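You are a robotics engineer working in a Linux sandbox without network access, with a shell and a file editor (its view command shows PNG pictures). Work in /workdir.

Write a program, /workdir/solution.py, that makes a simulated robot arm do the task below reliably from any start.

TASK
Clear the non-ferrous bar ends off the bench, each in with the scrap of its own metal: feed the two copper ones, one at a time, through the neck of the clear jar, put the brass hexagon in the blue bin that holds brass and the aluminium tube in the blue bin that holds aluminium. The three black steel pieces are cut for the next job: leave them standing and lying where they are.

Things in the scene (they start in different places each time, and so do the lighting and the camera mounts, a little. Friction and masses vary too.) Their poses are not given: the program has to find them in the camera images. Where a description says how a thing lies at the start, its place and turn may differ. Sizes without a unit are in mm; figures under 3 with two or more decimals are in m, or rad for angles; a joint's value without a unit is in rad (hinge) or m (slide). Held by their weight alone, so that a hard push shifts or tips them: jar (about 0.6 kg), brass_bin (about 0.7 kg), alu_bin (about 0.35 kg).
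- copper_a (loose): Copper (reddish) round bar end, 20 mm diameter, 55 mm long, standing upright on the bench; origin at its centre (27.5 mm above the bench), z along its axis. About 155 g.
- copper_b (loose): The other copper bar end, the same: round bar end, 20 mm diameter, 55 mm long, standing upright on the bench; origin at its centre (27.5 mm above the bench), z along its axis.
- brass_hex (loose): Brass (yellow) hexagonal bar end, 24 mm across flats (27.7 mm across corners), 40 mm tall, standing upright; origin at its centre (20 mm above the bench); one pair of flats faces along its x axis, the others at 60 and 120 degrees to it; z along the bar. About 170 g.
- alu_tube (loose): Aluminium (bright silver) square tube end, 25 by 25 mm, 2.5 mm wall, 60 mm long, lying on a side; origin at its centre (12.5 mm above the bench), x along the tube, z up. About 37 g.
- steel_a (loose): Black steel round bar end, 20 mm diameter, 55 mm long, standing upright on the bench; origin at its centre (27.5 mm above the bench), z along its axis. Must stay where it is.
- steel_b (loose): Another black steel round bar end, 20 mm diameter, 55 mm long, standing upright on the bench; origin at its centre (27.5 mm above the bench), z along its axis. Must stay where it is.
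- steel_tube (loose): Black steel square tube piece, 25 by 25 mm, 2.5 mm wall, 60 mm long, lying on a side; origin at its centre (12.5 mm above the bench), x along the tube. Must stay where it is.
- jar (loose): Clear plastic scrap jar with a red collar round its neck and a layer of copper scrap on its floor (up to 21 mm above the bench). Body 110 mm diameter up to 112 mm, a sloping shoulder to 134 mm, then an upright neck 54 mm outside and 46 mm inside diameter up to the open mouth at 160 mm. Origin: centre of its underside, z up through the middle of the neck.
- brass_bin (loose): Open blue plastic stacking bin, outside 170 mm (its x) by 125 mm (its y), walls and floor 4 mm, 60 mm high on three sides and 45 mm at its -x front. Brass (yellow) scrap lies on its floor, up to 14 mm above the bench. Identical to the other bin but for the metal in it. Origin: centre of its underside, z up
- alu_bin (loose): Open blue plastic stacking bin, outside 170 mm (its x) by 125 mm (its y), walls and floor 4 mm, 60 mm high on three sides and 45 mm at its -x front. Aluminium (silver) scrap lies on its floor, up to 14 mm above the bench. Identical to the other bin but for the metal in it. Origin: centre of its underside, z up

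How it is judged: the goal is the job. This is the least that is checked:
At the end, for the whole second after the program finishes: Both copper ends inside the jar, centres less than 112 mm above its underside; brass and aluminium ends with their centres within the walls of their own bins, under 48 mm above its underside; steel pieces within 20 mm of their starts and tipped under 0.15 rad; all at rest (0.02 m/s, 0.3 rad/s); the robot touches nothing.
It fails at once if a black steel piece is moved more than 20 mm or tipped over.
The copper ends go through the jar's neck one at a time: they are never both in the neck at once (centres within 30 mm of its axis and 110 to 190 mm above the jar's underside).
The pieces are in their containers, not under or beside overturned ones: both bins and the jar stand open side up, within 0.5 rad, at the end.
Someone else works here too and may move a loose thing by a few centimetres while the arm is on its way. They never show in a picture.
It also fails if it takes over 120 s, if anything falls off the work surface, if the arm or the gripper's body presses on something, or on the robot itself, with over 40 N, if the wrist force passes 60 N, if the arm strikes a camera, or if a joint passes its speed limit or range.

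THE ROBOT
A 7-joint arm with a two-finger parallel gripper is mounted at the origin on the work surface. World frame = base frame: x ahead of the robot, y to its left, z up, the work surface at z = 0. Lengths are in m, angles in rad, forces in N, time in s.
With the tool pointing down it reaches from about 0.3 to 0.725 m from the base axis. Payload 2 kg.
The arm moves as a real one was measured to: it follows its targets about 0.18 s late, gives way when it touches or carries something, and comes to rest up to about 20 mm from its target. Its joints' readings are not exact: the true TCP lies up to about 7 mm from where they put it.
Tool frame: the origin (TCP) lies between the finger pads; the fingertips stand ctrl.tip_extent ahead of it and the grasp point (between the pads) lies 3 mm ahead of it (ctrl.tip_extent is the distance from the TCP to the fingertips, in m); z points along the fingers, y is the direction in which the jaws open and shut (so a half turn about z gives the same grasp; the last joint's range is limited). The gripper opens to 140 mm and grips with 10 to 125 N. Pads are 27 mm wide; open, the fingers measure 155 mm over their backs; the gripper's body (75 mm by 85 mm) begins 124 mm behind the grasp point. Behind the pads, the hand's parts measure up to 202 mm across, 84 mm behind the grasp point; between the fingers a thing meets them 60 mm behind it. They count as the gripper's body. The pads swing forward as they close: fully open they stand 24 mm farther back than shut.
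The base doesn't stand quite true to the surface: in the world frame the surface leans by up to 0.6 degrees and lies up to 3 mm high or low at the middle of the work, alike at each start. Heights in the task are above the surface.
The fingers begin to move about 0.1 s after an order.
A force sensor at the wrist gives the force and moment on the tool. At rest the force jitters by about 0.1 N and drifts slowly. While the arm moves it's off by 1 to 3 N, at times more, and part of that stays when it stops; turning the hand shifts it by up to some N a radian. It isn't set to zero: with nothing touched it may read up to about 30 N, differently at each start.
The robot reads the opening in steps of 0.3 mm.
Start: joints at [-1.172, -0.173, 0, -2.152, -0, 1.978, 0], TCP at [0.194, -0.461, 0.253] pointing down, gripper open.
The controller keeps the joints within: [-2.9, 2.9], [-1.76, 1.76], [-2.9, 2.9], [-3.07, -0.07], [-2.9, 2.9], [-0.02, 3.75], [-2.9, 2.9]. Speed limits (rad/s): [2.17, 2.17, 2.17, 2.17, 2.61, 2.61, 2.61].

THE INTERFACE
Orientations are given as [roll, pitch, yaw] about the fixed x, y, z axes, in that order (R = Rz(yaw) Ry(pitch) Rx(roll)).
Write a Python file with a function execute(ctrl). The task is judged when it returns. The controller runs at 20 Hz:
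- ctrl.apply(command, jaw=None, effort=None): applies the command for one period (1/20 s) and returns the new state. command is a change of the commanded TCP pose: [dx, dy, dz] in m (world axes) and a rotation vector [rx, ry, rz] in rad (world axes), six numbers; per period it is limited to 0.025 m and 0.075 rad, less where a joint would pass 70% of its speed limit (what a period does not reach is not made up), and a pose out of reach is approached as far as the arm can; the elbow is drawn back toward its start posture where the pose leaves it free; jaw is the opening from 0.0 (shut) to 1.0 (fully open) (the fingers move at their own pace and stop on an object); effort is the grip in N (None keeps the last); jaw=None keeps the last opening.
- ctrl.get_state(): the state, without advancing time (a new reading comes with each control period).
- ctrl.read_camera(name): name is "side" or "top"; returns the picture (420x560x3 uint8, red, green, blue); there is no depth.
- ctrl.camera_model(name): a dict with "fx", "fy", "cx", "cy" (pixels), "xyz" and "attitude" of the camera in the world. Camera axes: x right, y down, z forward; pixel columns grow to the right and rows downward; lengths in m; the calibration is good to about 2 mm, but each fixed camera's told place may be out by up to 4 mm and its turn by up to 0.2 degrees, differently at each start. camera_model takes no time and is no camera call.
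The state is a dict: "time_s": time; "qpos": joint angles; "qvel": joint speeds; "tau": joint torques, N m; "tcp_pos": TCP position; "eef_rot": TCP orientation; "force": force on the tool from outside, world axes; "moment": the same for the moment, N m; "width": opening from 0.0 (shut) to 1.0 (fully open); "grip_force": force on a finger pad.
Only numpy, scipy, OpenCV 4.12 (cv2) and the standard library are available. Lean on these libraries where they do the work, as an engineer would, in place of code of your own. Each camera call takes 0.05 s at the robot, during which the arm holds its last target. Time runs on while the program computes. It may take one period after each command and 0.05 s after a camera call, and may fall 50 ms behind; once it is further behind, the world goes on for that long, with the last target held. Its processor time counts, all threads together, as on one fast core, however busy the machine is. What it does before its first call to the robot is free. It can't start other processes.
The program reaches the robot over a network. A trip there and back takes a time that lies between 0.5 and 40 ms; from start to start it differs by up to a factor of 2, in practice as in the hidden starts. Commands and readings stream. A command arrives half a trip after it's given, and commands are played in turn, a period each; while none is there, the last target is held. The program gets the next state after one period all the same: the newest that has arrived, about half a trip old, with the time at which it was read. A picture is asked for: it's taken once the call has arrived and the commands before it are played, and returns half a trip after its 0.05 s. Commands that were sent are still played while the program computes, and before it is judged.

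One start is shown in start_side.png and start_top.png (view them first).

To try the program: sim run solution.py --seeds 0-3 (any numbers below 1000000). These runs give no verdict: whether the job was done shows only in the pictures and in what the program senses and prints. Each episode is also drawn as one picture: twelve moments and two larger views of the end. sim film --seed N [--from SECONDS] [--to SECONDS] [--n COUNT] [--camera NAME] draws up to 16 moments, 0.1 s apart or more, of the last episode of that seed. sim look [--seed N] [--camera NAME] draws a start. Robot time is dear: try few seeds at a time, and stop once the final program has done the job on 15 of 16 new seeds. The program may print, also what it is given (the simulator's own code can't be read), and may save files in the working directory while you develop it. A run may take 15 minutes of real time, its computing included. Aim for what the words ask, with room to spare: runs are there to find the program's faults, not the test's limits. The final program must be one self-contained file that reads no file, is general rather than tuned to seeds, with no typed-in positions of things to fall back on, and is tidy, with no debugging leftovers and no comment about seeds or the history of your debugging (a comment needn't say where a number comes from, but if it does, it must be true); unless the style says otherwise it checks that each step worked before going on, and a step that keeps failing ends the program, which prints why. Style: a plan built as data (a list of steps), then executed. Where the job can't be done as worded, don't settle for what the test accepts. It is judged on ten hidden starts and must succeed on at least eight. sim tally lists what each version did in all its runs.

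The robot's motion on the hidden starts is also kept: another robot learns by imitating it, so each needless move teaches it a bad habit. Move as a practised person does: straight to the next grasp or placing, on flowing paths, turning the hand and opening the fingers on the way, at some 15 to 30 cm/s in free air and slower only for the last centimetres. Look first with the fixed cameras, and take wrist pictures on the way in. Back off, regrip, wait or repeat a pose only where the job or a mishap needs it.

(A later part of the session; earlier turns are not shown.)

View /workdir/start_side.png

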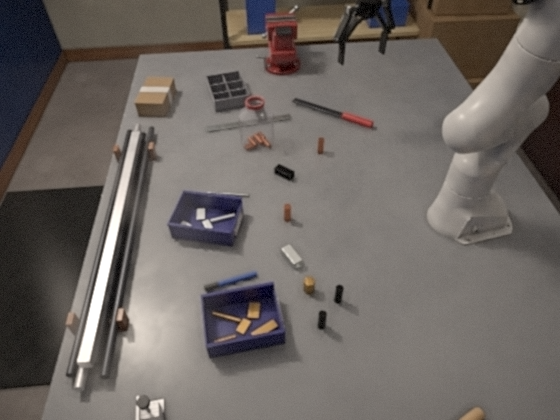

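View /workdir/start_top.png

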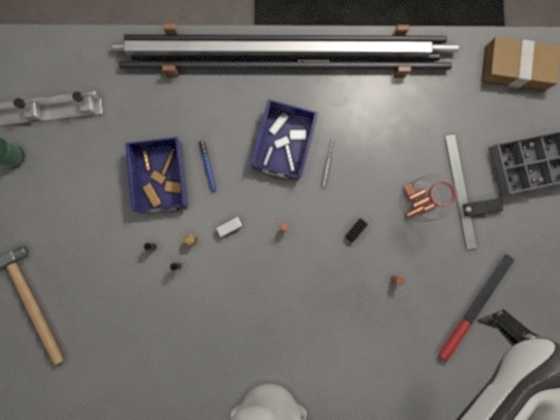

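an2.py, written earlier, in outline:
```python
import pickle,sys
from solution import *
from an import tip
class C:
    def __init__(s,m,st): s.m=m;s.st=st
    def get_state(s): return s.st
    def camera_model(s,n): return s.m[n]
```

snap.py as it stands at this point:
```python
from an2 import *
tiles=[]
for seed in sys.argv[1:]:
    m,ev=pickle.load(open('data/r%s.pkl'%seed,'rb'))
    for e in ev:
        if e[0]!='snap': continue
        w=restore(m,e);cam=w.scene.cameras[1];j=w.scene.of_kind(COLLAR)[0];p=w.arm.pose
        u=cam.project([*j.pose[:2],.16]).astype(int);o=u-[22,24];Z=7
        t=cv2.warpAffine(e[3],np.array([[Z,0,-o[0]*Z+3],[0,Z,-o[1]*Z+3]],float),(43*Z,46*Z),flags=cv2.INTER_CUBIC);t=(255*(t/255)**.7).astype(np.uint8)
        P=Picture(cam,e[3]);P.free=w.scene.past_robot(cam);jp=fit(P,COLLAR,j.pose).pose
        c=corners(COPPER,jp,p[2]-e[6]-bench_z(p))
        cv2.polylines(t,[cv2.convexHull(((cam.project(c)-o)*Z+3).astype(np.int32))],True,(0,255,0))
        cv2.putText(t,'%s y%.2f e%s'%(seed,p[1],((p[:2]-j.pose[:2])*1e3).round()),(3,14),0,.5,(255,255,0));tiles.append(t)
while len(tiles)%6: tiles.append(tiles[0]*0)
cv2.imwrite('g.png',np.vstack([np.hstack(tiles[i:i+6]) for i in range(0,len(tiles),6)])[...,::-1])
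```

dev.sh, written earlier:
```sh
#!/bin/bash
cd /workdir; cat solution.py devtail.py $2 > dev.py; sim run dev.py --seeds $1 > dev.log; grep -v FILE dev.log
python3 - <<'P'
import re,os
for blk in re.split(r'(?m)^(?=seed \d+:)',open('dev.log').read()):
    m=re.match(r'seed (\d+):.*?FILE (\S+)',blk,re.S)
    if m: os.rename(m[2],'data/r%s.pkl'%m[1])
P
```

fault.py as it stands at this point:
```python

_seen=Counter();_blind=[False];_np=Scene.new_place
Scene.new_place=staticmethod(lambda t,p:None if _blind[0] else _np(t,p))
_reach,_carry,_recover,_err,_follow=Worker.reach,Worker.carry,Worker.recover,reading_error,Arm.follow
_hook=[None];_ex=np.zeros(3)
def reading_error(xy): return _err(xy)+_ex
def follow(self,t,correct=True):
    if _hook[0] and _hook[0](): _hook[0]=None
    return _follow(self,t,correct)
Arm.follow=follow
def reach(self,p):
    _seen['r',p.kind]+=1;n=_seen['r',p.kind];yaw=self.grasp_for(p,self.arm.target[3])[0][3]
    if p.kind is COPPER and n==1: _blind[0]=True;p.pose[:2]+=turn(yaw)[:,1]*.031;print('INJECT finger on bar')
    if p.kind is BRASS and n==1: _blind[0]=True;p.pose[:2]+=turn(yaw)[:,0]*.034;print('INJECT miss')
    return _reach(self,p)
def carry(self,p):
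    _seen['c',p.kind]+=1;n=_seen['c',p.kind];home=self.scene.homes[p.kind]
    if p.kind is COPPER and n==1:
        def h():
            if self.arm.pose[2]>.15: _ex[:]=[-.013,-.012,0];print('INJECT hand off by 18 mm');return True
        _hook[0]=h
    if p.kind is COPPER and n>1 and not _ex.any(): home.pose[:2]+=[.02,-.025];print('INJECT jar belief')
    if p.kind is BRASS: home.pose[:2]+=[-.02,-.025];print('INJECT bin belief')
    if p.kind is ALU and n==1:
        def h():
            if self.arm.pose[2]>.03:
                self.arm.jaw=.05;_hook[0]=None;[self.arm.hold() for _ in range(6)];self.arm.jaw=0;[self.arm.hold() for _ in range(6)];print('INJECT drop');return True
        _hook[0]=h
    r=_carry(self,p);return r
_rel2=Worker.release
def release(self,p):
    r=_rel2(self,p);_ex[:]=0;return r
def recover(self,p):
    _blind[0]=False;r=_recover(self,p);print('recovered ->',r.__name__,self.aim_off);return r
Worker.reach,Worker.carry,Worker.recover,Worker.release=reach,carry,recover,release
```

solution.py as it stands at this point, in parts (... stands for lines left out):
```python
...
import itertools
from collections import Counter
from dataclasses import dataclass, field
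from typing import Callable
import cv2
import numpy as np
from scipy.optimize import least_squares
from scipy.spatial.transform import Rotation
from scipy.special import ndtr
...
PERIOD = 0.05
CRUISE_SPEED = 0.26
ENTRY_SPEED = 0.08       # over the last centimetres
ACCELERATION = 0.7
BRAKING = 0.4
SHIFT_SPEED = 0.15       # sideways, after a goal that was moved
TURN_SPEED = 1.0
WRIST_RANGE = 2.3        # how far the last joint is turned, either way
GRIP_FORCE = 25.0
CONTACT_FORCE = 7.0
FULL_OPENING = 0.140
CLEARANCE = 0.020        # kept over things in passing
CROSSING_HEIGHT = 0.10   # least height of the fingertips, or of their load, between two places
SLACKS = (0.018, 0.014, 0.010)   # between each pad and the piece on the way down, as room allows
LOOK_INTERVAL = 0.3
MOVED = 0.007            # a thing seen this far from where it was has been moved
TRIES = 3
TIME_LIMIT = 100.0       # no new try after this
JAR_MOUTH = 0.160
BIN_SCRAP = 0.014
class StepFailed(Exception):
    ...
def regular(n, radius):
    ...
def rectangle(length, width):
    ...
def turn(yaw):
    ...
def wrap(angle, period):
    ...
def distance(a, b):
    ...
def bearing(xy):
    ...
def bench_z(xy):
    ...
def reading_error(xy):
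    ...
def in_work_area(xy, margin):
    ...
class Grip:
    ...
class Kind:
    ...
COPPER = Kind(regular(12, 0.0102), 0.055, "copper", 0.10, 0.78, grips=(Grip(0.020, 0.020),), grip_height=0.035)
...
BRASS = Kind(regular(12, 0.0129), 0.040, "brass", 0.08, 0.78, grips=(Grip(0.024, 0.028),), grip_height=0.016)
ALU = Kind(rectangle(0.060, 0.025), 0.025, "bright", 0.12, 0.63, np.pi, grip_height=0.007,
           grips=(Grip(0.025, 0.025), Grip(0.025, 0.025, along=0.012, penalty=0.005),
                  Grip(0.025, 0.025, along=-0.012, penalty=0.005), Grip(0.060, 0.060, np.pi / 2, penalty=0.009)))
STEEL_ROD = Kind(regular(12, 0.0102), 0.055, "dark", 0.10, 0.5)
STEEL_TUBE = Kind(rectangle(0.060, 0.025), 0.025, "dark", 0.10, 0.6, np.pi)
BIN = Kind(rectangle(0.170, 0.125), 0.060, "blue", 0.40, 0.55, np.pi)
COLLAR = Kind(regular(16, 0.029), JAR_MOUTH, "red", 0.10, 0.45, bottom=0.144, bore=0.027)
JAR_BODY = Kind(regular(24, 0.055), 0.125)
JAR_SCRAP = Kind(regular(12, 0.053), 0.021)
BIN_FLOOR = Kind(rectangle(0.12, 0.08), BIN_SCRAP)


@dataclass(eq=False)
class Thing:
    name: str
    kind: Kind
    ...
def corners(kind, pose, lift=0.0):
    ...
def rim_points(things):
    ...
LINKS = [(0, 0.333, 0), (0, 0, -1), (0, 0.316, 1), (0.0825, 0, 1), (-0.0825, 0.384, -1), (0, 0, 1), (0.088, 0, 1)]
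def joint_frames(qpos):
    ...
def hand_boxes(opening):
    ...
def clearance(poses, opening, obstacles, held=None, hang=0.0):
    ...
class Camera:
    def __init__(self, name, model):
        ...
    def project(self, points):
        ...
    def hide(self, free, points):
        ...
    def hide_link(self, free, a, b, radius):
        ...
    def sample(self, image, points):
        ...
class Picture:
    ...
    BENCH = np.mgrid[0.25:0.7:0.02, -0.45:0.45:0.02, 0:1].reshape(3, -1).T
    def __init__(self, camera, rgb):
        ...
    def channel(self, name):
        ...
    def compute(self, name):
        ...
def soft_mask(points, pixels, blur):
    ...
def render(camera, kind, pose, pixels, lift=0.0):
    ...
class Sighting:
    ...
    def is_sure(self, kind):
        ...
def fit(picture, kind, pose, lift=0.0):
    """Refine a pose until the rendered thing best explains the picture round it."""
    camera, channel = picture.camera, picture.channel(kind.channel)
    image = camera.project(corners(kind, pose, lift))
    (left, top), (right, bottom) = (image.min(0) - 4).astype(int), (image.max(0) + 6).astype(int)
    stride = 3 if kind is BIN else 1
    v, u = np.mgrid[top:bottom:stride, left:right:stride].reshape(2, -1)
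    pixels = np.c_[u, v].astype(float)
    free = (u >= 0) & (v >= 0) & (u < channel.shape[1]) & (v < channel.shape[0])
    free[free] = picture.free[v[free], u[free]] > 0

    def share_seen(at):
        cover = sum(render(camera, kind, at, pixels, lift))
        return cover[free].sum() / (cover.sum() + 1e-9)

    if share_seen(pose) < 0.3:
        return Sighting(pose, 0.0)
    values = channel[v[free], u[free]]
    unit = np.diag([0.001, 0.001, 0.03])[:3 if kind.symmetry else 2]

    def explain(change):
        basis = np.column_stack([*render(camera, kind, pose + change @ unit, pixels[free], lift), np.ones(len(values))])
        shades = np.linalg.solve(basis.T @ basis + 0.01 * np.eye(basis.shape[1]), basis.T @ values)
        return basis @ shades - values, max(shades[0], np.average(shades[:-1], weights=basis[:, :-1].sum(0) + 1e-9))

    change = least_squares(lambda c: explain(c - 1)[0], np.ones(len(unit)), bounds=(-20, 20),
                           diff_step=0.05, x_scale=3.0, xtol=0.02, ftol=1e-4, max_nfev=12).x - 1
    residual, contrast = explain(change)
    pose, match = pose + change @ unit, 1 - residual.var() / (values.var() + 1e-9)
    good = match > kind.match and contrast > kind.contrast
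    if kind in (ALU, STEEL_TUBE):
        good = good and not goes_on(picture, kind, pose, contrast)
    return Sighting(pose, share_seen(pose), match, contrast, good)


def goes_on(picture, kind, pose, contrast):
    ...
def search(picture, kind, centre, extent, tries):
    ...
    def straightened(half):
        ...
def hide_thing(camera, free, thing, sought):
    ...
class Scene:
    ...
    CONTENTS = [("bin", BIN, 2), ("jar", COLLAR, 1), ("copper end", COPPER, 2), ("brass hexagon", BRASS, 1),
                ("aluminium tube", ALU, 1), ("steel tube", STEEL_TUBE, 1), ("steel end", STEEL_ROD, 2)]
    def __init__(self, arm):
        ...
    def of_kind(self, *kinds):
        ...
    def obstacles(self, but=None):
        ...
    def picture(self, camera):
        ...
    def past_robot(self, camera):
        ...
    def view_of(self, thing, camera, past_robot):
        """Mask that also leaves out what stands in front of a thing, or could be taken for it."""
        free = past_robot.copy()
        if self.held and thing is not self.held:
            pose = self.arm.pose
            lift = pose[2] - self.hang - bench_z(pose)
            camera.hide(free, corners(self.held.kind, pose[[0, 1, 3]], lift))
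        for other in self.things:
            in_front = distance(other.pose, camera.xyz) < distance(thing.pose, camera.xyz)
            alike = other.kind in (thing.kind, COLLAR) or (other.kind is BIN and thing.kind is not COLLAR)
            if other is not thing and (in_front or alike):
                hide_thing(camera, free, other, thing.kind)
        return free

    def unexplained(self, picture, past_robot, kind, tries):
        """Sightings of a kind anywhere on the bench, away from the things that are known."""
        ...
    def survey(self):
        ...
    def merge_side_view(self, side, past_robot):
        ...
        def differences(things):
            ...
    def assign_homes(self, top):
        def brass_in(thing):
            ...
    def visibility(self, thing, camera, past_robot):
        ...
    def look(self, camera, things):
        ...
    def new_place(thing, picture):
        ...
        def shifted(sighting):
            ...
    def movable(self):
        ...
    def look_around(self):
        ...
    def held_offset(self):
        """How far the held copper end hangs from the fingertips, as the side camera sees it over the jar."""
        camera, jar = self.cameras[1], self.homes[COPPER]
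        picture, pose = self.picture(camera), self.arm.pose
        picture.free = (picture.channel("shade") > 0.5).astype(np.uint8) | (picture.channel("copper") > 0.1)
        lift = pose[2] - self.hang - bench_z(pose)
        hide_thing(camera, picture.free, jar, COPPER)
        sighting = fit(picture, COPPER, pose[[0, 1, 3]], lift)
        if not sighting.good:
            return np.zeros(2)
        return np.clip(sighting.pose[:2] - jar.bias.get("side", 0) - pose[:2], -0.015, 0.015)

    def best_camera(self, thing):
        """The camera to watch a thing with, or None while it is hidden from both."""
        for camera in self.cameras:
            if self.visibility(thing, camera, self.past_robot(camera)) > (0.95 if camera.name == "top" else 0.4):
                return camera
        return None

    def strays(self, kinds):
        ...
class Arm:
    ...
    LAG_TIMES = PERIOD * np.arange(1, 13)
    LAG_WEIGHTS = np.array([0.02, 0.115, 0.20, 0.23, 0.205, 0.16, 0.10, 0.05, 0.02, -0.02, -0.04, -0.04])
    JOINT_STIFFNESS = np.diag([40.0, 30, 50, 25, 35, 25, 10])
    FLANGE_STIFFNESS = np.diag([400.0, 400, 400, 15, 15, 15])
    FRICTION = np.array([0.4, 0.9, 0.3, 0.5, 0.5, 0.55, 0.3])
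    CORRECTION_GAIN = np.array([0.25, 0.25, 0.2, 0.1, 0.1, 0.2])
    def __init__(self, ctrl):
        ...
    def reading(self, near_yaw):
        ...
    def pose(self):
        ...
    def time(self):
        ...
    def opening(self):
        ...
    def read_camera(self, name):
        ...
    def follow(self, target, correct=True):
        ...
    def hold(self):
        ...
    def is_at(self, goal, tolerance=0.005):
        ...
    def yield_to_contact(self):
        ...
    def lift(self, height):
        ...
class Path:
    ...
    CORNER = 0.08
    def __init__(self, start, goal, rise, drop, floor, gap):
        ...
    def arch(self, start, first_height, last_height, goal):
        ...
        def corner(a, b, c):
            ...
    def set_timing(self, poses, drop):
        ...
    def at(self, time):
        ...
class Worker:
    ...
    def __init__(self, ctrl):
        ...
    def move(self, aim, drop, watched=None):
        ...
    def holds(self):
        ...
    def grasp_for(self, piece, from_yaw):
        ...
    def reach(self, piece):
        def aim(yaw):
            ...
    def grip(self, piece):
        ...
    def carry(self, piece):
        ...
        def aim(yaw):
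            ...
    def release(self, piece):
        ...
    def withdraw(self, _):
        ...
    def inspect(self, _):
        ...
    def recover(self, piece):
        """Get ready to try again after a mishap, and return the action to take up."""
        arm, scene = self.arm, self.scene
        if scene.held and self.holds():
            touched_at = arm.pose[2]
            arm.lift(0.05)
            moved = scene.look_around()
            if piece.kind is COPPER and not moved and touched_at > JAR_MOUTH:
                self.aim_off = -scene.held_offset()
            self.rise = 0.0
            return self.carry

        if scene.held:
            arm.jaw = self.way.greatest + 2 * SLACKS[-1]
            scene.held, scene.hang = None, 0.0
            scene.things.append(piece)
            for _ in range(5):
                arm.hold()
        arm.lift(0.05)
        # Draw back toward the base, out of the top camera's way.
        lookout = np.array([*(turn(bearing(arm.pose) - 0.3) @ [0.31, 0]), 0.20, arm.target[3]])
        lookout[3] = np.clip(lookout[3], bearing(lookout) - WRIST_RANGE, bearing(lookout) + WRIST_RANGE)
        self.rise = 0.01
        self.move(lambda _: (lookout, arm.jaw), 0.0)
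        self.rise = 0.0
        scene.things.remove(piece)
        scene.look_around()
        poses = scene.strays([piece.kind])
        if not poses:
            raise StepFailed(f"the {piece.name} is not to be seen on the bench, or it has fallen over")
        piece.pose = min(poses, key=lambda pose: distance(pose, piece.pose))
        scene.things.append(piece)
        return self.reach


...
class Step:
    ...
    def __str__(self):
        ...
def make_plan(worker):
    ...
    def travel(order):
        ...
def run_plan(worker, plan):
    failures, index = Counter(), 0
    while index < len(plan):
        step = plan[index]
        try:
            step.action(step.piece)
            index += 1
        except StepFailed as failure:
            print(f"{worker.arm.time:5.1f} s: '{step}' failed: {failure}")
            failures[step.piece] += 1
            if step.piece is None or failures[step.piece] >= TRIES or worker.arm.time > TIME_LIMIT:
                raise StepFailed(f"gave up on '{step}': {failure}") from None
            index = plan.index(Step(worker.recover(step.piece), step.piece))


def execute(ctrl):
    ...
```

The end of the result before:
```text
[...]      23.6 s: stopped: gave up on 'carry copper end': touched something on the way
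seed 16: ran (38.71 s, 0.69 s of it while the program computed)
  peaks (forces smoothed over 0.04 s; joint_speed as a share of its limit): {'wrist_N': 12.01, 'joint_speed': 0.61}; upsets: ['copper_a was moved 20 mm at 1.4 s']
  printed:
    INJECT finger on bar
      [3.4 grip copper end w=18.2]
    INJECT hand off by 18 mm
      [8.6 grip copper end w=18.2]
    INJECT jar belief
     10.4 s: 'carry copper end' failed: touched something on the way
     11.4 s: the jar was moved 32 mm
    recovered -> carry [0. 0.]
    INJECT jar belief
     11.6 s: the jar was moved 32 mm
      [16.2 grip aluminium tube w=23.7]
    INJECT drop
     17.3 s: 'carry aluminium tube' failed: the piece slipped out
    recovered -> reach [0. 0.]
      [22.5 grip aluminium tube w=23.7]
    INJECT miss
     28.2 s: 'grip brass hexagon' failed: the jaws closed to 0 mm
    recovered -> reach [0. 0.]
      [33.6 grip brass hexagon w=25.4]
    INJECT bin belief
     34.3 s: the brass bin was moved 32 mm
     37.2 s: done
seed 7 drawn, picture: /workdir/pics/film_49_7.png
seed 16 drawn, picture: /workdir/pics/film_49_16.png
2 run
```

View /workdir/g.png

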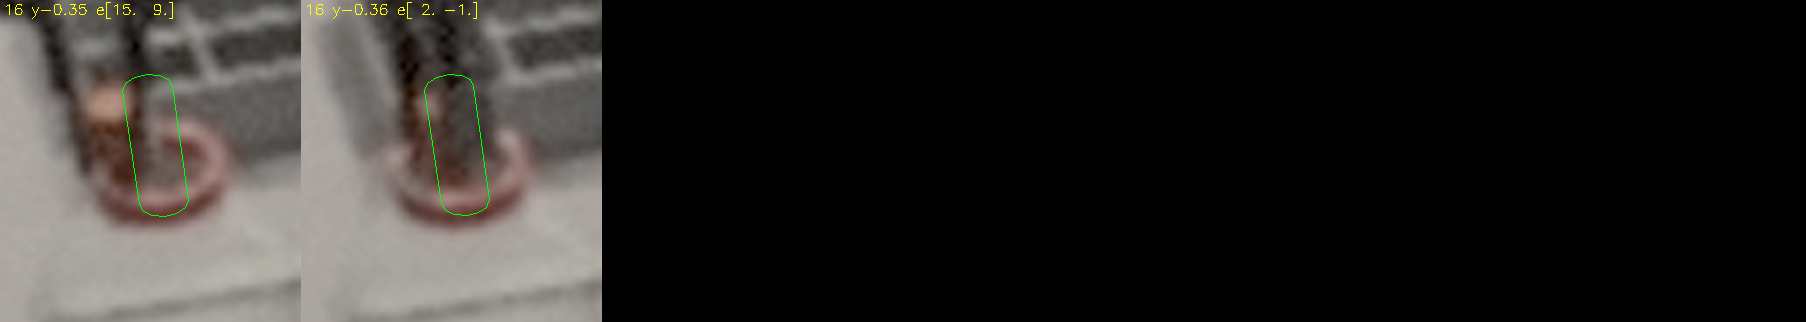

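```bash
cd /workdir; cat > t10.py <<'E'
from an2 import *
tiles=[]
for seed,t0,t1 in ((7,22,23),(16,8.6,11.5)):
    m,ev=pickle.load(open('data/r%s.pkl'%seed,'rb'))
    for e in ev:
        if e[0]!='pic' or not t0<e[1]['time_s']<t1: continue
        w=restore(m,e);sc=w.scene;cam=sc.cameras[e[2]=='side'];j=sc.of_kind(COLLAR)[0];sc.held=Thing('',COPPER,None);sc.hang=.036
        P=Picture(cam,e[3]);P.free=sc.view_of(j,cam,sc.past_robot(cam));h=fit(P,COLLAR,j.pose);f=search(P,COLLAR,j.pose[:2],(.07,.07),2)
        print(seed,e[2],e[1]['time_s'],h,f)
        u=cam.project([*j.pose[:2],.18]).astype(int);o=u-[37,37];Z=4
        im=e[3].copy();im[...,2][P.free==0]+=50
        t=cv2.warpAffine(im,np.array([[Z,0,-o[0]*Z+2],[0,Z,-o[1]*Z+2]],float),(75*Z,75*Z),flags=cv2.INTER_CUBIC);t=(255*(t/255)**.7).astype(np.uint8);tiles.append(t)
while len(tiles)%6: tiles.append(tiles[0]*0)
cv2.imwrite('g.png',np.vstack([np.hstack(tiles[i:i+6]) for i in range(0,len(tiles),6)])[...,::-1])
E
python3 t10.py
```

View /workdir/g.png

```text
7 top 22.6417 Sighting(pose=array([0.6, 0.3, 0. ]), seen=0.0, match=0.0, contrast=0.0, good=False) []
7 side 22.6917 Sighting(pose=array([0.6, 0.3, 0. ]), seen=np.float64(0.9049746161454827), match=np.float64(0.9183926450438914), contrast=np.float64(0.3952075782268402), good=np.True_) [Sighting(pose=array([0.6, 0.3, 0. ]), seen=np.float64(0.9050488870107057), match=np.float64(0.9180247022318808), contrast=np.float64(0.39468710580441857), good=np.True_)]
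7 side 22.7417 Sighting(pose=array([0.6, 0.3, 0. ]), seen=np.float64(0.9050985526703544), match=np.float64(0.9178044518843804), contrast=np.float64(0.3929966343769918), good=np.True_) [Sighting(pose=array([0.6, 0.3, 0. ]), seen=np.float64(0.9051736569180873), match=np.float64(0.9174618135097299), contrast=np.float64(0.392355201980017), good=np.True_)]
7 side 22.8417 Sighting(pose=array([0.6, 0.3, 0. ]), seen=np.float64(0.9026889122798016), match=np.float64(0.9196351094437571), contrast=np.float64(0.3942793282361581), good=np.True_) [Sighting(pose=array([0.6, 0.3, 0. ]), seen=np.float64(0.9027587996611598), match=np.float64(0.9192977662461199), contrast=np.float64(0.39374892775074744), good=np.True_)]
16 side 8.7083 Sighting(pose=array([ 0.6, -0.4,  0. ]), seen=np.float64(0.9999999999945658), match=np.float64(0.8384195709373605), contrast=np.float64(0.21065937378908425), good=np.True_) [Sighting(pose=array([ 0.6, -0.4,  0. ]), seen=np.float64(0.9999999999949561), match=np.float64(0.8957281344549292), contrast=np.float64(0.22088969286058813), good=np.True_)]
16 side 9.0083 Sighting(pose=array([ 0.6, -0.4,  0. ]), seen=np.float64(0.9999999999945877), match=np.float64(0.8435570597810823), contrast=np.float64(0.2169344010154341), good=np.True_) [Sighting(pose=array([ 0.6, -0.4,  0. ]), seen=np.float64(0.9999999999949555), match=np.float64(0.8928671989217605), contrast=np.float64(0.22662264345135996), good=np.True_)]
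16 side 9.3083 Sighting(pose=array([ 0.6, -0.4,  0. ]), seen=np.float64(0.9999999999946048), match=np.float64(0.8510350590203433), contrast=np.float64(0.2032777517046128), good=np.True_) [Sighting(pose=array([ 0.6, -0.4,  0. ]), seen=np.float64(0.9999999999949535), match=np.float64(0.8829266830461685), contrast=np.float64(0.21076682628245938), good=np.True_)]
16 side 9.6167 Sighting(pose=array([ 0.6, -0.4,  0. ]), seen=np.float64(0.9999999999946264), match=np.float64(0.8474266040579764), contrast=np.float64(0.21282785640347937), good=np.True_) [Sighting(pose=array([ 0.6, -0.4,  0. ]), seen=np.float64(0.9999999999949549), match=np.float64(0.881003031934099), contrast=np.float64(0.21918110772317168), good=np.True_)]
16 side 9.9167 Sighting(pose=array([ 0.6, -0.4,  0. ]), seen=np.float64(0.9964447496109406), match=np.float64(0.8550506635583826), contrast=np.float64(0.1774556898943891), good=np.True_) [Sighting(pose=array([ 0.6, -0.4,  0. ]), seen=np.float64(0.9987721376621868), match=np.float64(0.91431568036392), contrast=np.float64(0.18243130982664113), good=np.True_)]
16 top 11.3667 Sighting(pose=array([ 0.6, -0.4,  0. ]), seen=0.0, match=0.0, contrast=0.0, good=False) []
16 side 11.4167 Sighting(pose=array([ 0.6, -0.4,  0. ]), seen=np.float64(0.9999999999945801), match=np.float64(0.8746667624077084), contrast=np.float64(0.20333592243127374), good=np.True_) [Sighting(pose=array([ 0.6, -0.4,  0. ]), seen=np.float64(0.9999999999949529), match=np.float64(0.9078370762760222), contrast=np.float64(0.20851936565353546), good=np.True_)]
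```

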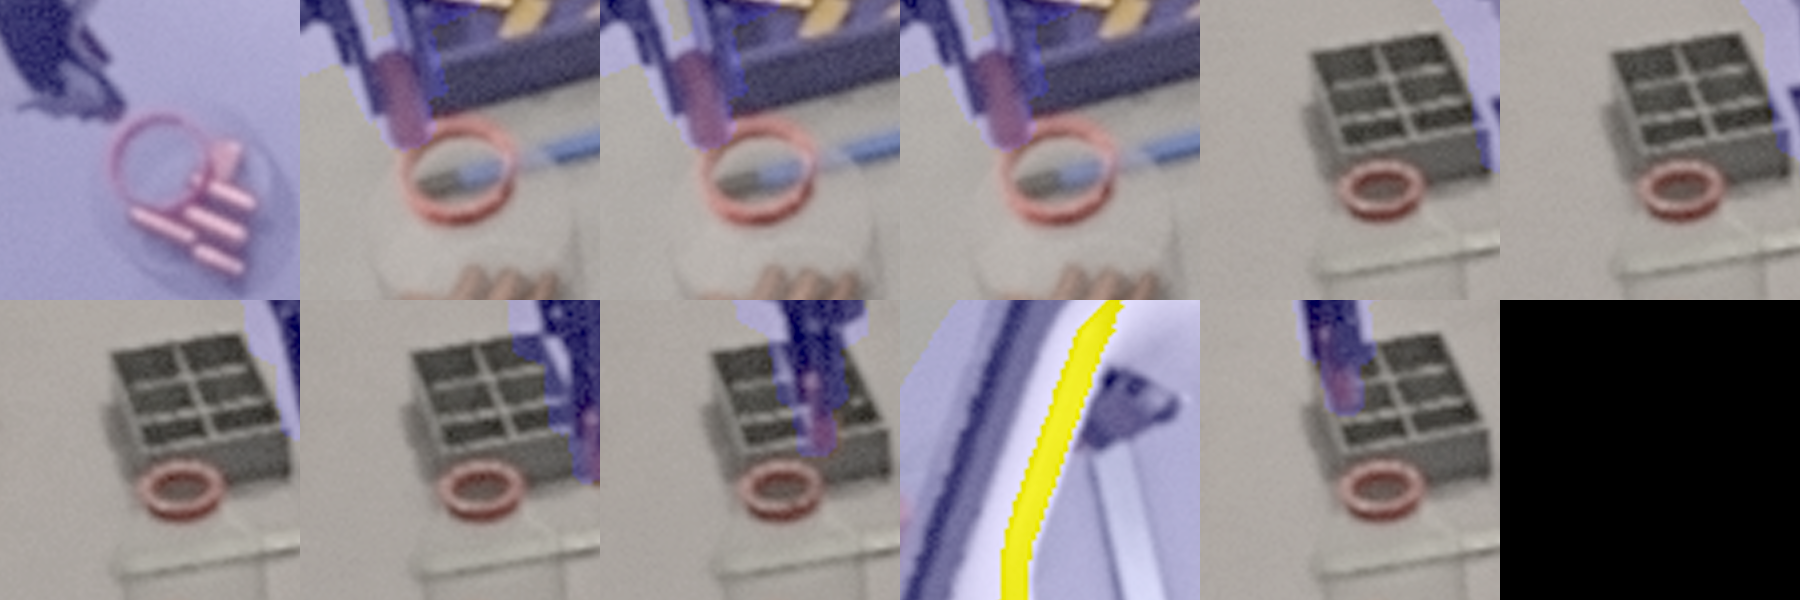

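```bash
cd /workdir; python3 - <<'E'
s=open('solution.py').read()
def rep(a,b):
    global s
    assert s.count(a)==1,a
    s=s.replace(a,b)
def between(a,b,new):
    global s
    i=s.index(a);j=s.index(b,i) if b else len(s);s=s[:i]+new+s[j:]
between("        picture.free = (picture.channel(\"shade\")","    def best_camera",'''        lift = pose[2] - self.hang - bench_z(pose)
        hide_thing(camera, picture.free, jar, COPPER)
        # Only its lower end shows, so leave out what lies between the fingers.
        camera.hide(picture.free, corners(JAR_BODY, pose[[0, 1, 3]], lift + self.hang + 0.03))
        guesses = pose[[0, 1, 3]] + np.array(list(itertools.product((-0.012, 0, 0.012), (-0.012, 0, 0.012), (0,))))
        sightings = [sighting for guess in guesses if (sighting := fit(picture, COPPER, guess, lift)).good]
        if not sightings:
            return np.zeros(2)
        return max(sightings, key=lambda s: s.match).pose[:2] - jar.bias.get("side", 0) - pose[:2]

''')
rep("            arm.lift(0.05)\n            moved","            arm.lift(0.06)\n            moved")
rep("failures[step.piece] += 1","failures[index] += 1")
rep("failures[step.piece] >= TRIES","failures[index] >= TRIES")
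open('solution.py','w').write(s)
E
cat > t11.py <<'E'
from an2 import *
import solution
base=solution.reading_error
cases=[]
for seed,t0,t1 in ((7,22.7,22.8),(16,11.4,11.5)):
    m,ev=pickle.load(open('data/r%s.pkl'%seed,'rb'));cases+=[(seed,m,e,e[1]) for e in ev if e[0]=='pic' and t0<e[1]['time_s']<t1]
for seed in (2,5,12,17,18,19):
    m,ev=pickle.load(open('data/r%s.pkl'%seed,'rb'));c=[e for e in ev if e[0]=='pic' and e[2]=='side' and e[6]=='copper end' and e[4]['tcp_pos'][2]>.24]
    cases+=[(seed,m,e,e[4]) for e in c[-1:]]
for seed,m,e,st in cases:
    o=[]
    for ex in ([0,0],[-.013,-.012],[.013,.012],[.013,-.012]):
        solution.reading_error=lambda xy:base(xy)+[*ex,0]
        w=restore(m,e);sc=w.scene;sc.homes={COPPER:sc.of_kind(COLLAR)[0]};sc.hang=.036;w.arm.ctrl.st=st;w.arm.ctrl.read_camera=lambda n:e[3]
        r=sc.held_offset();o.append((r+ex)*1e3 if r.any() else None)
    print(seed,'yaw %.1f'%w.arm.pose[3],*o)
E
python3 t11.py
```

```text
7 yaw -1.2 None None None None
16 yaw -2.4 [2.1 0.6] [2.4 2. ] [ 2.1 -0.6] [2.5 1.7]
2 yaw -0.6 None None [ 9.1 16.7] None
5 yaw -0.7 None None None None
12 yaw -0.1 [5.2 4.1] None [5.5 3.1] None
17 yaw -1.7 [-1.6  3. ] [-1.3  3.7] None None
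18 yaw -1.2 [0.9 2.3] [0.1 3. ] [1.  3.2] [0.3 2.6]
19 yaw 0.4 None None None None
```

```bash
cd /workdir; python3 - <<'E'
s=open('solution.py').read()
def rep(a,b):
    global s
    assert s.count(a)==1,a
    s=s.replace(a,b)
def between(a,b,new):
    global s
    i=s.index(a);j=s.index(b,i) if b else len(s);s=s[:i]+new+s[j:]
between("        hide_thing(camera, picture.free, jar, COPPER)","    def best_camera",'''
        def fit_below_fingers(guess):
            picture.free[:] = 1
            hide_thing(camera, picture.free, jar, COPPER)
            camera.hide(picture.free, corners(FINGERS, guess, lift + self.hang))
            return fit(picture, COPPER, guess, lift)

        guesses = pose[[0, 1, 3]] + list(itertools.product((-0.012, 0, 0.012), (-0.012, 0, 0.012), (0,)))
        best = max(map(fit_below_fingers, guesses), key=lambda sighting: sighting.good * sighting.match)
        best = fit_below_fingers(best.pose)
        return best.pose[:2] - jar.bias.get("side", 0) - pose[:2] if best.good else np.zeros(2)

''')
rep("BIN_FLOOR = ","FINGERS = Kind(rectangle(0.027, 0.034), 0.065)   # shut on a copper end\nBIN_FLOOR = ")
rep("if share_seen(pose) < 0.3:","if share_seen(pose) < 0.15:")
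open('solution.py','w').write(s)
E
python3 t11.py
```

```text
7 yaw -1.2 None None None None
16 yaw -2.4 [ 1.9 -0.8] [ 1.9 -0.6] [ 1.9 -1. ] [ 1.9 -1.1]
2 yaw -0.6 None None None None
5 yaw -0.7 [ 2.4 -0.2] None [ 2.4 -0.2] [ 2.4 -0.3]
12 yaw -0.1 [5.3 3.7] [5.2 3.8] [5.3 3.6] [5.3 3.5]
17 yaw -1.7 [-1.4  3.1] [-1.4  3.2] [-1.4  3. ] [-1.4  2.9]
18 yaw -1.2 [0.6 2.6] [0.6 2.6] [0.6 2.4] [0.6 2.3]
19 yaw 0.4 None None None None
```

```bash
cd /workdir; cat > t12.py <<'E'
from an2 import *
import solution
f0=solution.fit
def f(p,k,g,l):
    s=f0(p,k,g,l);print((g[:2]*1e3),(s.pose[:2]*1e3),'%.2f %.2f %.2f'%(s.seen,s.match,s.contrast));global P;P=p;return s
solution.fit=f
m,ev=pickle.load(open('data/r7.pkl','rb'));e=[e for e in ev if e[0]=='pic' and 22.7<e[1]['time_s']<22.8][0]
w=restore(m,e);sc=w.scene;sc.homes={COPPER:sc.of_kind(COLLAR)[0]};sc.hang=.036;w.arm.ctrl.read_camera=lambda n:e[3];sc.held_offset()
u=sc.cameras[1].project(w.arm.pose[:3]).astype(int);c=(slice(u[1]-25,u[1]+35),slice(u[0]-25,u[0]+35))
cv2.imwrite('g.png',cv2.resize(np.hstack([e[3][c][...,::-1]]+[cv2.cvtColor(np.clip(x[c],0,255).astype(np.uint8),8) for x in (P.channel('copper')*600,P.free*255.)]),None,fx=8,fy=8,interpolation=0))
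E
python3 t12.py
```

View /workdir/g.png

```text
[630.2 255.5] [616.3 248. ] 0.35 0.51 -0.16
[630.2 267.5] [630.2 267.5] 0.00 0.00 0.00
[630.2 279.5] [630.2 279.5] 0.00 0.00 0.00
[642.2 255.5] [640.4 270.6] 0.44 0.90 0.20
[642.2 267.5] [637.2 281.5] 0.24 0.92 0.22
[642.2 279.5] [642.2 279.5] 0.00 0.00 0.00
[654.2 255.5] [640.7 270.6] 0.54 0.96 0.21
[654.2 267.5] [640.1 274.3] 0.37 0.97 0.22
[654.2 279.5] [641.  273.3] 0.22 0.93 0.21
[640.1 274.3] [640.1 274.3] 0.00 0.00 0.00
```

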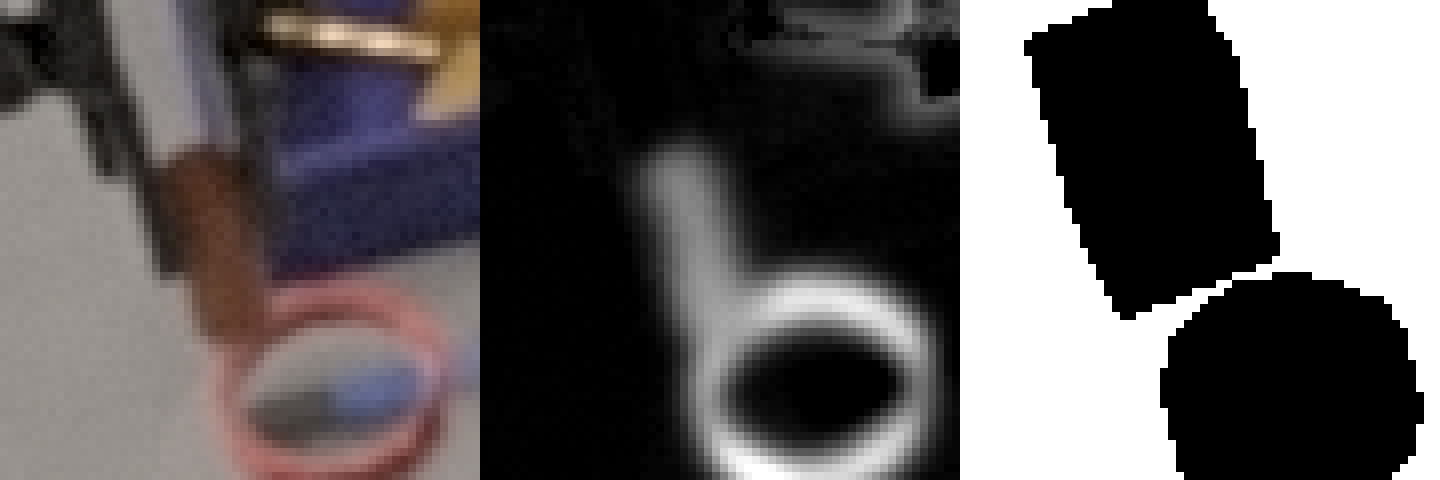

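```bash
cd /workdir; sed -i 's/            arm.lift(0.06)$/            arm.lift(0.09)/' solution.py; cat > fault2.py <<'E'

_err,_carry,_recover,_rel2=reading_error,Worker.carry,Worker.recover,Worker.release;_ex=np.zeros(3);_n=[0];_follow=Arm.follow;_hook=[None]
def reading_error(xy): return _err(xy)+_ex
def follow(self,t,correct=True):
    if _hook[0] and _hook[0](): _hook[0]=None
    return _follow(self,t,correct)
Arm.follow=follow
def carry(self,p):
    if p.kind is COPPER and not _ex.any():
        def h():
            if self.arm.pose[2]>.12: _ex[:]=[[-.014,-.014,0],[.021,0,0]][_n[0]];_n[0]+=1;print('INJECT',_ex);return True
        _hook[0]=h
    return _carry(self,p)
def release(self,p):
    r=_rel2(self,p);_ex[:]=0;return r
def recover(self,p):
    r=_recover(self,p);print('recovered ->',r.__name__,self.aim_off);return r
Worker.carry,Worker.recover,Worker.release=carry,recover,release
E
./dev.sh 7 fault2.py; ./dev.sh 20-27; python3 snap.py 20 21 22 23 24 25 26 27 7; python3 an2.py 20 21 22 23 24 25 26 27 | grep lateral > lat.txt; python3 snap.py 20 21 22 23 24 25 26 27 7; cat lat.txt
```

View /workdir/g.png

```text
seed 7: ran (28.06 s, 0.75 s of it while the program computed)
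  peaks (forces smoothed over 0.04 s; joint_speed as a share of its limit): {'wrist_N': 14.08, 'joint_speed': 0.61}
  printed:
      [2.8 grip brass hexagon w=23.1]
      [8.6 grip copper end w=18.2]
    INJECT [-0.014 -0.014  0.   ]
     10.5 s: 'carry copper end' failed: touched something on the way
    recovered -> carry [-0.01358926 -0.0187382 ]
      [15.3 grip copper end w=18.2]
    INJECT [0.021 0.    0.   ]
     17.3 s: 'carry copper end' failed: touched something on the way
    recovered -> carry [ 0.02132417 -0.00779384]
      [23.1 grip aluminium tube w=24.0]
     26.6 s: done
seed 7 drawn, picture: /workdir/pics/film_50_7.png
1 run
seed 20: ran (24.37 s, 0.61 s of it while the program computed)
  peaks (forces smoothed over 0.04 s; joint_speed as a share of its limit): {'wrist_N': 3.6, 'joint_speed': 0.49}; upsets: ['copper_a was moved 26 mm at 1.0 s']
  printed:
      1.2 s: the copper end was moved 26 mm
      [2.8 grip copper end w=18.2]
      [8.6 grip brass hexagon w=25.1]
      [13.2 grip copper end w=18.2]
      [19.6 grip aluminium tube w=23.7]
     23.0 s: done
seed 21: ran (24.71 s, 0.63 s of it while the program computed)
  peaks (forces smoothed over 0.04 s; joint_speed as a share of its limit): {'wrist_N': 3.58, 'joint_speed': 0.61}
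  printed:
      [3.0 grip brass hexagon w=25.1]
      [7.7 grip copper end w=18.2]
      [13.5 grip copper end w=18.2]
      [18.8 grip aluminium tube w=23.7]
     23.3 s: done
seed 22: ran (24.53 s, 0.64 s of it while the program computed)
  peaks (forces smoothed over 0.04 s; joint_speed as a share of its limit): {'wrist_N': 4.13, 'joint_speed': 0.51}
  printed:
      [3.3 grip copper end w=18.2]
      [8.6 grip brass hexagon w=24.0]
      [13.5 grip copper end w=18.2]
      [19.3 grip aluminium tube w=23.7]
     23.1 s: done
seed 23: ran (25.12 s, 0.56 s of it while the program computed)
  peaks (forces smoothed over 0.04 s; joint_speed as a share of its limit): {'wrist_N': 3.94, 'joint_speed': 0.51}; upsets: ['copper_a was moved 27 mm at 2.7 s']
  printed:
      3.6 s: the copper end was moved 27 mm
      [3.8 grip brass hexagon w=22.8]
      [8.5 grip copper end w=18.2]
      [14.2 grip copper end w=18.2]
      [18.9 grip aluminium tube w=23.7]
     23.7 s: done
seed 24: ran (26.17 s, 0.61 s of it while the program computed)
  peaks (forces smoothed over 0.04 s; joint_speed as a share of its limit): {'wrist_N': 3.88, 'joint_speed': 0.5}; upsets: ['copper_a was moved 35 mm at 4.8 s']
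  printed:
      [3.5 grip brass hexagon w=24.3]
      5.1 s: the copper end was moved 35 mm
      [9.0 grip copper end w=18.2]
      [15.7 grip copper end w=18.2]
      [21.0 grip aluminium tube w=23.7]
     24.7 s: done
seed 25: ran (23.87 s, 0.59 s of it while the program computed)
  peaks (forces smoothed over 0.04 s; joint_speed as a share of its limit): {'wrist_N': 4.32, 'joint_speed': 0.49}
  printed:
      [3.1 grip copper end w=18.2]
      [8.4 grip aluminium tube w=58.7]
      [13.2 grip copper end w=18.2]
      [18.8 grip brass hexagon w=24.3]
     22.5 s: done
seed 26: ran (23.97 s, 0.52 s of it while the program computed)
  peaks (forces smoothed over 0.04 s; joint_speed as a share of its limit): {'wrist_N': 4.33, 'joint_speed': 0.56}
  printed:
      [2.9 grip aluminium tube w=23.7]
      [8.1 grip copper end w=18.2]
      [13.5 grip copper end w=18.2]
      [19.6 grip brass hexagon w=22.8]
     22.6 s: done
seed 27: ran (24.38 s, 0.72 s of it while the program computed)
  peaks (forces smoothed over 0.04 s; joint_speed as a share of its limit): {'wrist_N': 4.16, 'joint_speed': 0.53}; upsets: ['copper_a was moved 32 mm at 1.6 s']
  printed:
      1.9 s: the copper end was moved 32 mm
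      [3.5 grip copper end w=18.2]
      [9.2 grip copper end w=18.2]
      [14.6 grip brass hexagon w=23.1]
      [19.9 grip aluminium tube w=23.7]
     22.9 s: done
seed 20 drawn, picture: /workdir/pics/film_58_20.png
seed 21 drawn, picture: /workdir/pics/film_58_21.png
seed 22 drawn, picture: /workdir/pics/film_58_22.png
seed 23 drawn, picture: /workdir/pics/film_58_23.png
seed 24 drawn, picture: /workdir/pics/film_58_24.png
seed 25 drawn, picture: /workdir/pics/film_58_25.png
seed 26 drawn, picture: /workdir/pics/film_58_26.png
seed 27 drawn, picture: /workdir/pics/film_58_27.png
8 run
20 ('reach', 'copper end') lateral err at entry [-0.8  0.4] end [0.7 1.  3.8]
20 ('carry', 'copper end') lateral err at entry [ 1.3 -1.4] end [ 4.2 -2.2  3.1]
20 ('reach', 'brass hexagon') lateral err at entry [-5.9 -2. ] end [-4.  -0.4  2.5]
20 ('reach', 'copper end') lateral err at entry [-1.8 -5. ] end [-1.  -2.8  3.9]
20 ('carry', 'copper end') lateral err at entry [ 2.  -0.1] end [3.9 1.2 2.8]
20 ('reach', 'aluminium tube') lateral err at entry [-3.5  2.4] end [-3.8 -0.6  4.1]
21 ('reach', 'brass hexagon') lateral err at entry [-1.6  0.9] end [0.3 0.5 4.3]
21 ('reach', 'copper end') lateral err at entry [-8.6  6.1] end [-3.7  3.1  1. ]
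21 ('carry', 'copper end') lateral err at entry [ 1.7 -1.7] end [ 4.2 -1.4 -0.3]
21 ('reach', 'copper end') lateral err at entry [-9.5  1.3] end [-4.9  0.1  2.5]
21 ('carry', 'copper end') lateral err at entry [-0.9 -0.7] end [ 4.8 -0.3  1. ]
21 ('reach', 'aluminium tube') lateral err at entry [-3.8  4.2] end [-3.2  1.8  4.1]
22 ('reach', 'copper end') lateral err at entry [ 0.  -0.6] end [ 2.2 -2.   3.8]
22 ('carry', 'copper end') lateral err at entry [ 1.9 -1.6] end [ 4.4 -2.4  2.5]
22 ('reach', 'brass hexagon') lateral err at entry [-10.1  -2.2] end [-4.2 -0.6  3.3]
22 ('reach', 'copper end') lateral err at entry [-7.7 -4.3] end [-4.4 -1.4  0.6]
22 ('carry', 'copper end') lateral err at entry [ 1.4 -0.7] end [4.6 0.7 1.8]
22 ('reach', 'aluminium tube') lateral err at entry [-3.6  1.2] end [-2.7  0.2  4.7]
23 ('reach', 'brass hexagon') lateral err at entry [-0.1 -0.4] end [2.3 2.6 4.4]
23 ('reach', 'copper end') lateral err at entry [-7.8  0.8] end [-4.   0.3  3. ]
23 ('carry', 'copper end') lateral err at entry [2.8 0.1] end [3.5 0.5 3.8]
23 ('reach', 'copper end') lateral err at entry [-6.   1.6] end [-3.2  1.3  2.6]
23 ('carry', 'copper end') lateral err at entry [ 0.5 -2.8] end [ 4.4 -1.9  3.8]
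23 ('reach', 'aluminium tube') lateral err at entry [-0.9  1.1] end [-0.2  0.2  4.9]
24 ('reach', 'brass hexagon') lateral err at entry [-1.2  0.5] end [ 1.1 -0.7  4.3]
24 ('reach', 'copper end') lateral err at entry [-6.2 -5.7] end [-4.5 -2.1  2.1]
24 ('carry', 'copper end') lateral err at entry [ 2.5 -0.5] end [ 4.1 -0.7  2. ]
24 ('reach', 'copper end') lateral err at entry [-3.7 -2.2] end [-1.8 -1.7  3.2]
24 ('carry', 'copper end') lateral err at entry [ 2.3 -0.7] end [ 4.8 -1.   4. ]
24 ('reach', 'aluminium tube') lateral err at entry [-5.6  1.1] end [-3.2  0.3  3.3]
25 ('reach', 'copper end') lateral err at entry [-1.  -0.6] end [ 0.1 -0.1  4.7]
25 ('carry', 'copper end') lateral err at entry [0.4 0.6] end [ 3.7 -0.7  4.4]
25 ('reach', 'aluminium tube') lateral err at entry [-4.5 -0.5] end [-2.5 -1.9  2.6]
25 ('reach', 'copper end') lateral err at entry [-7.5 -1.5] end [-4.3 -0.9  2.5]
25 ('carry', 'copper end') lateral err at entry [ 1.9 -0.1] end [ 1.7 -0.2  4.3]
25 ('reach', 'brass hexagon') lateral err at entry [-4.7  1.3] end [-2.2  0.7  3.2]
26 ('reach', 'aluminium tube') lateral err at entry [-1.5  0.7] end [0.6 1.5 3.2]
26 ('reach', 'copper end') lateral err at entry [-8.2 -3.4] end [-4.7 -0.4  1.8]
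26 ('carry', 'copper end') lateral err at entry [1.3 0.3] end [3.9 1.4 0.9]
26 ('reach', 'copper end') lateral err at entry [-7.6 -3.4] end [-4.3 -1.5  3.2]
26 ('carry', 'copper end') lateral err at entry [0.8 0.5] end [4.  2.3 1.4]
26 ('reach', 'brass hexagon') lateral err at entry [-1.4  2. ] end [0.  0.6 3.6]
27 ('reach', 'copper end') lateral err at entry [-1.8 -1.1] end [0.  0.9 3.6]
27 ('carry', 'copper end') lateral err at entry [ 1.4 -0.8] end [ 4.8 -1.1  2.3]
27 ('reach', 'copper end') lateral err at entry [0.8 4.4] end [-0.2  0.5  4.1]
27 ('carry', 'copper end') lateral err at entry [0.3 2.3] end [ 4.2 -2.3  4.1]
27 ('reach', 'brass hexagon') lateral err at entry [-3.6 -2. ] end [-1.5 -0.2  4.6]
27 ('reach', 'aluminium tube') lateral err at entry [-0.5 -3.7] end [-0.3 -2.5  3.9]
```

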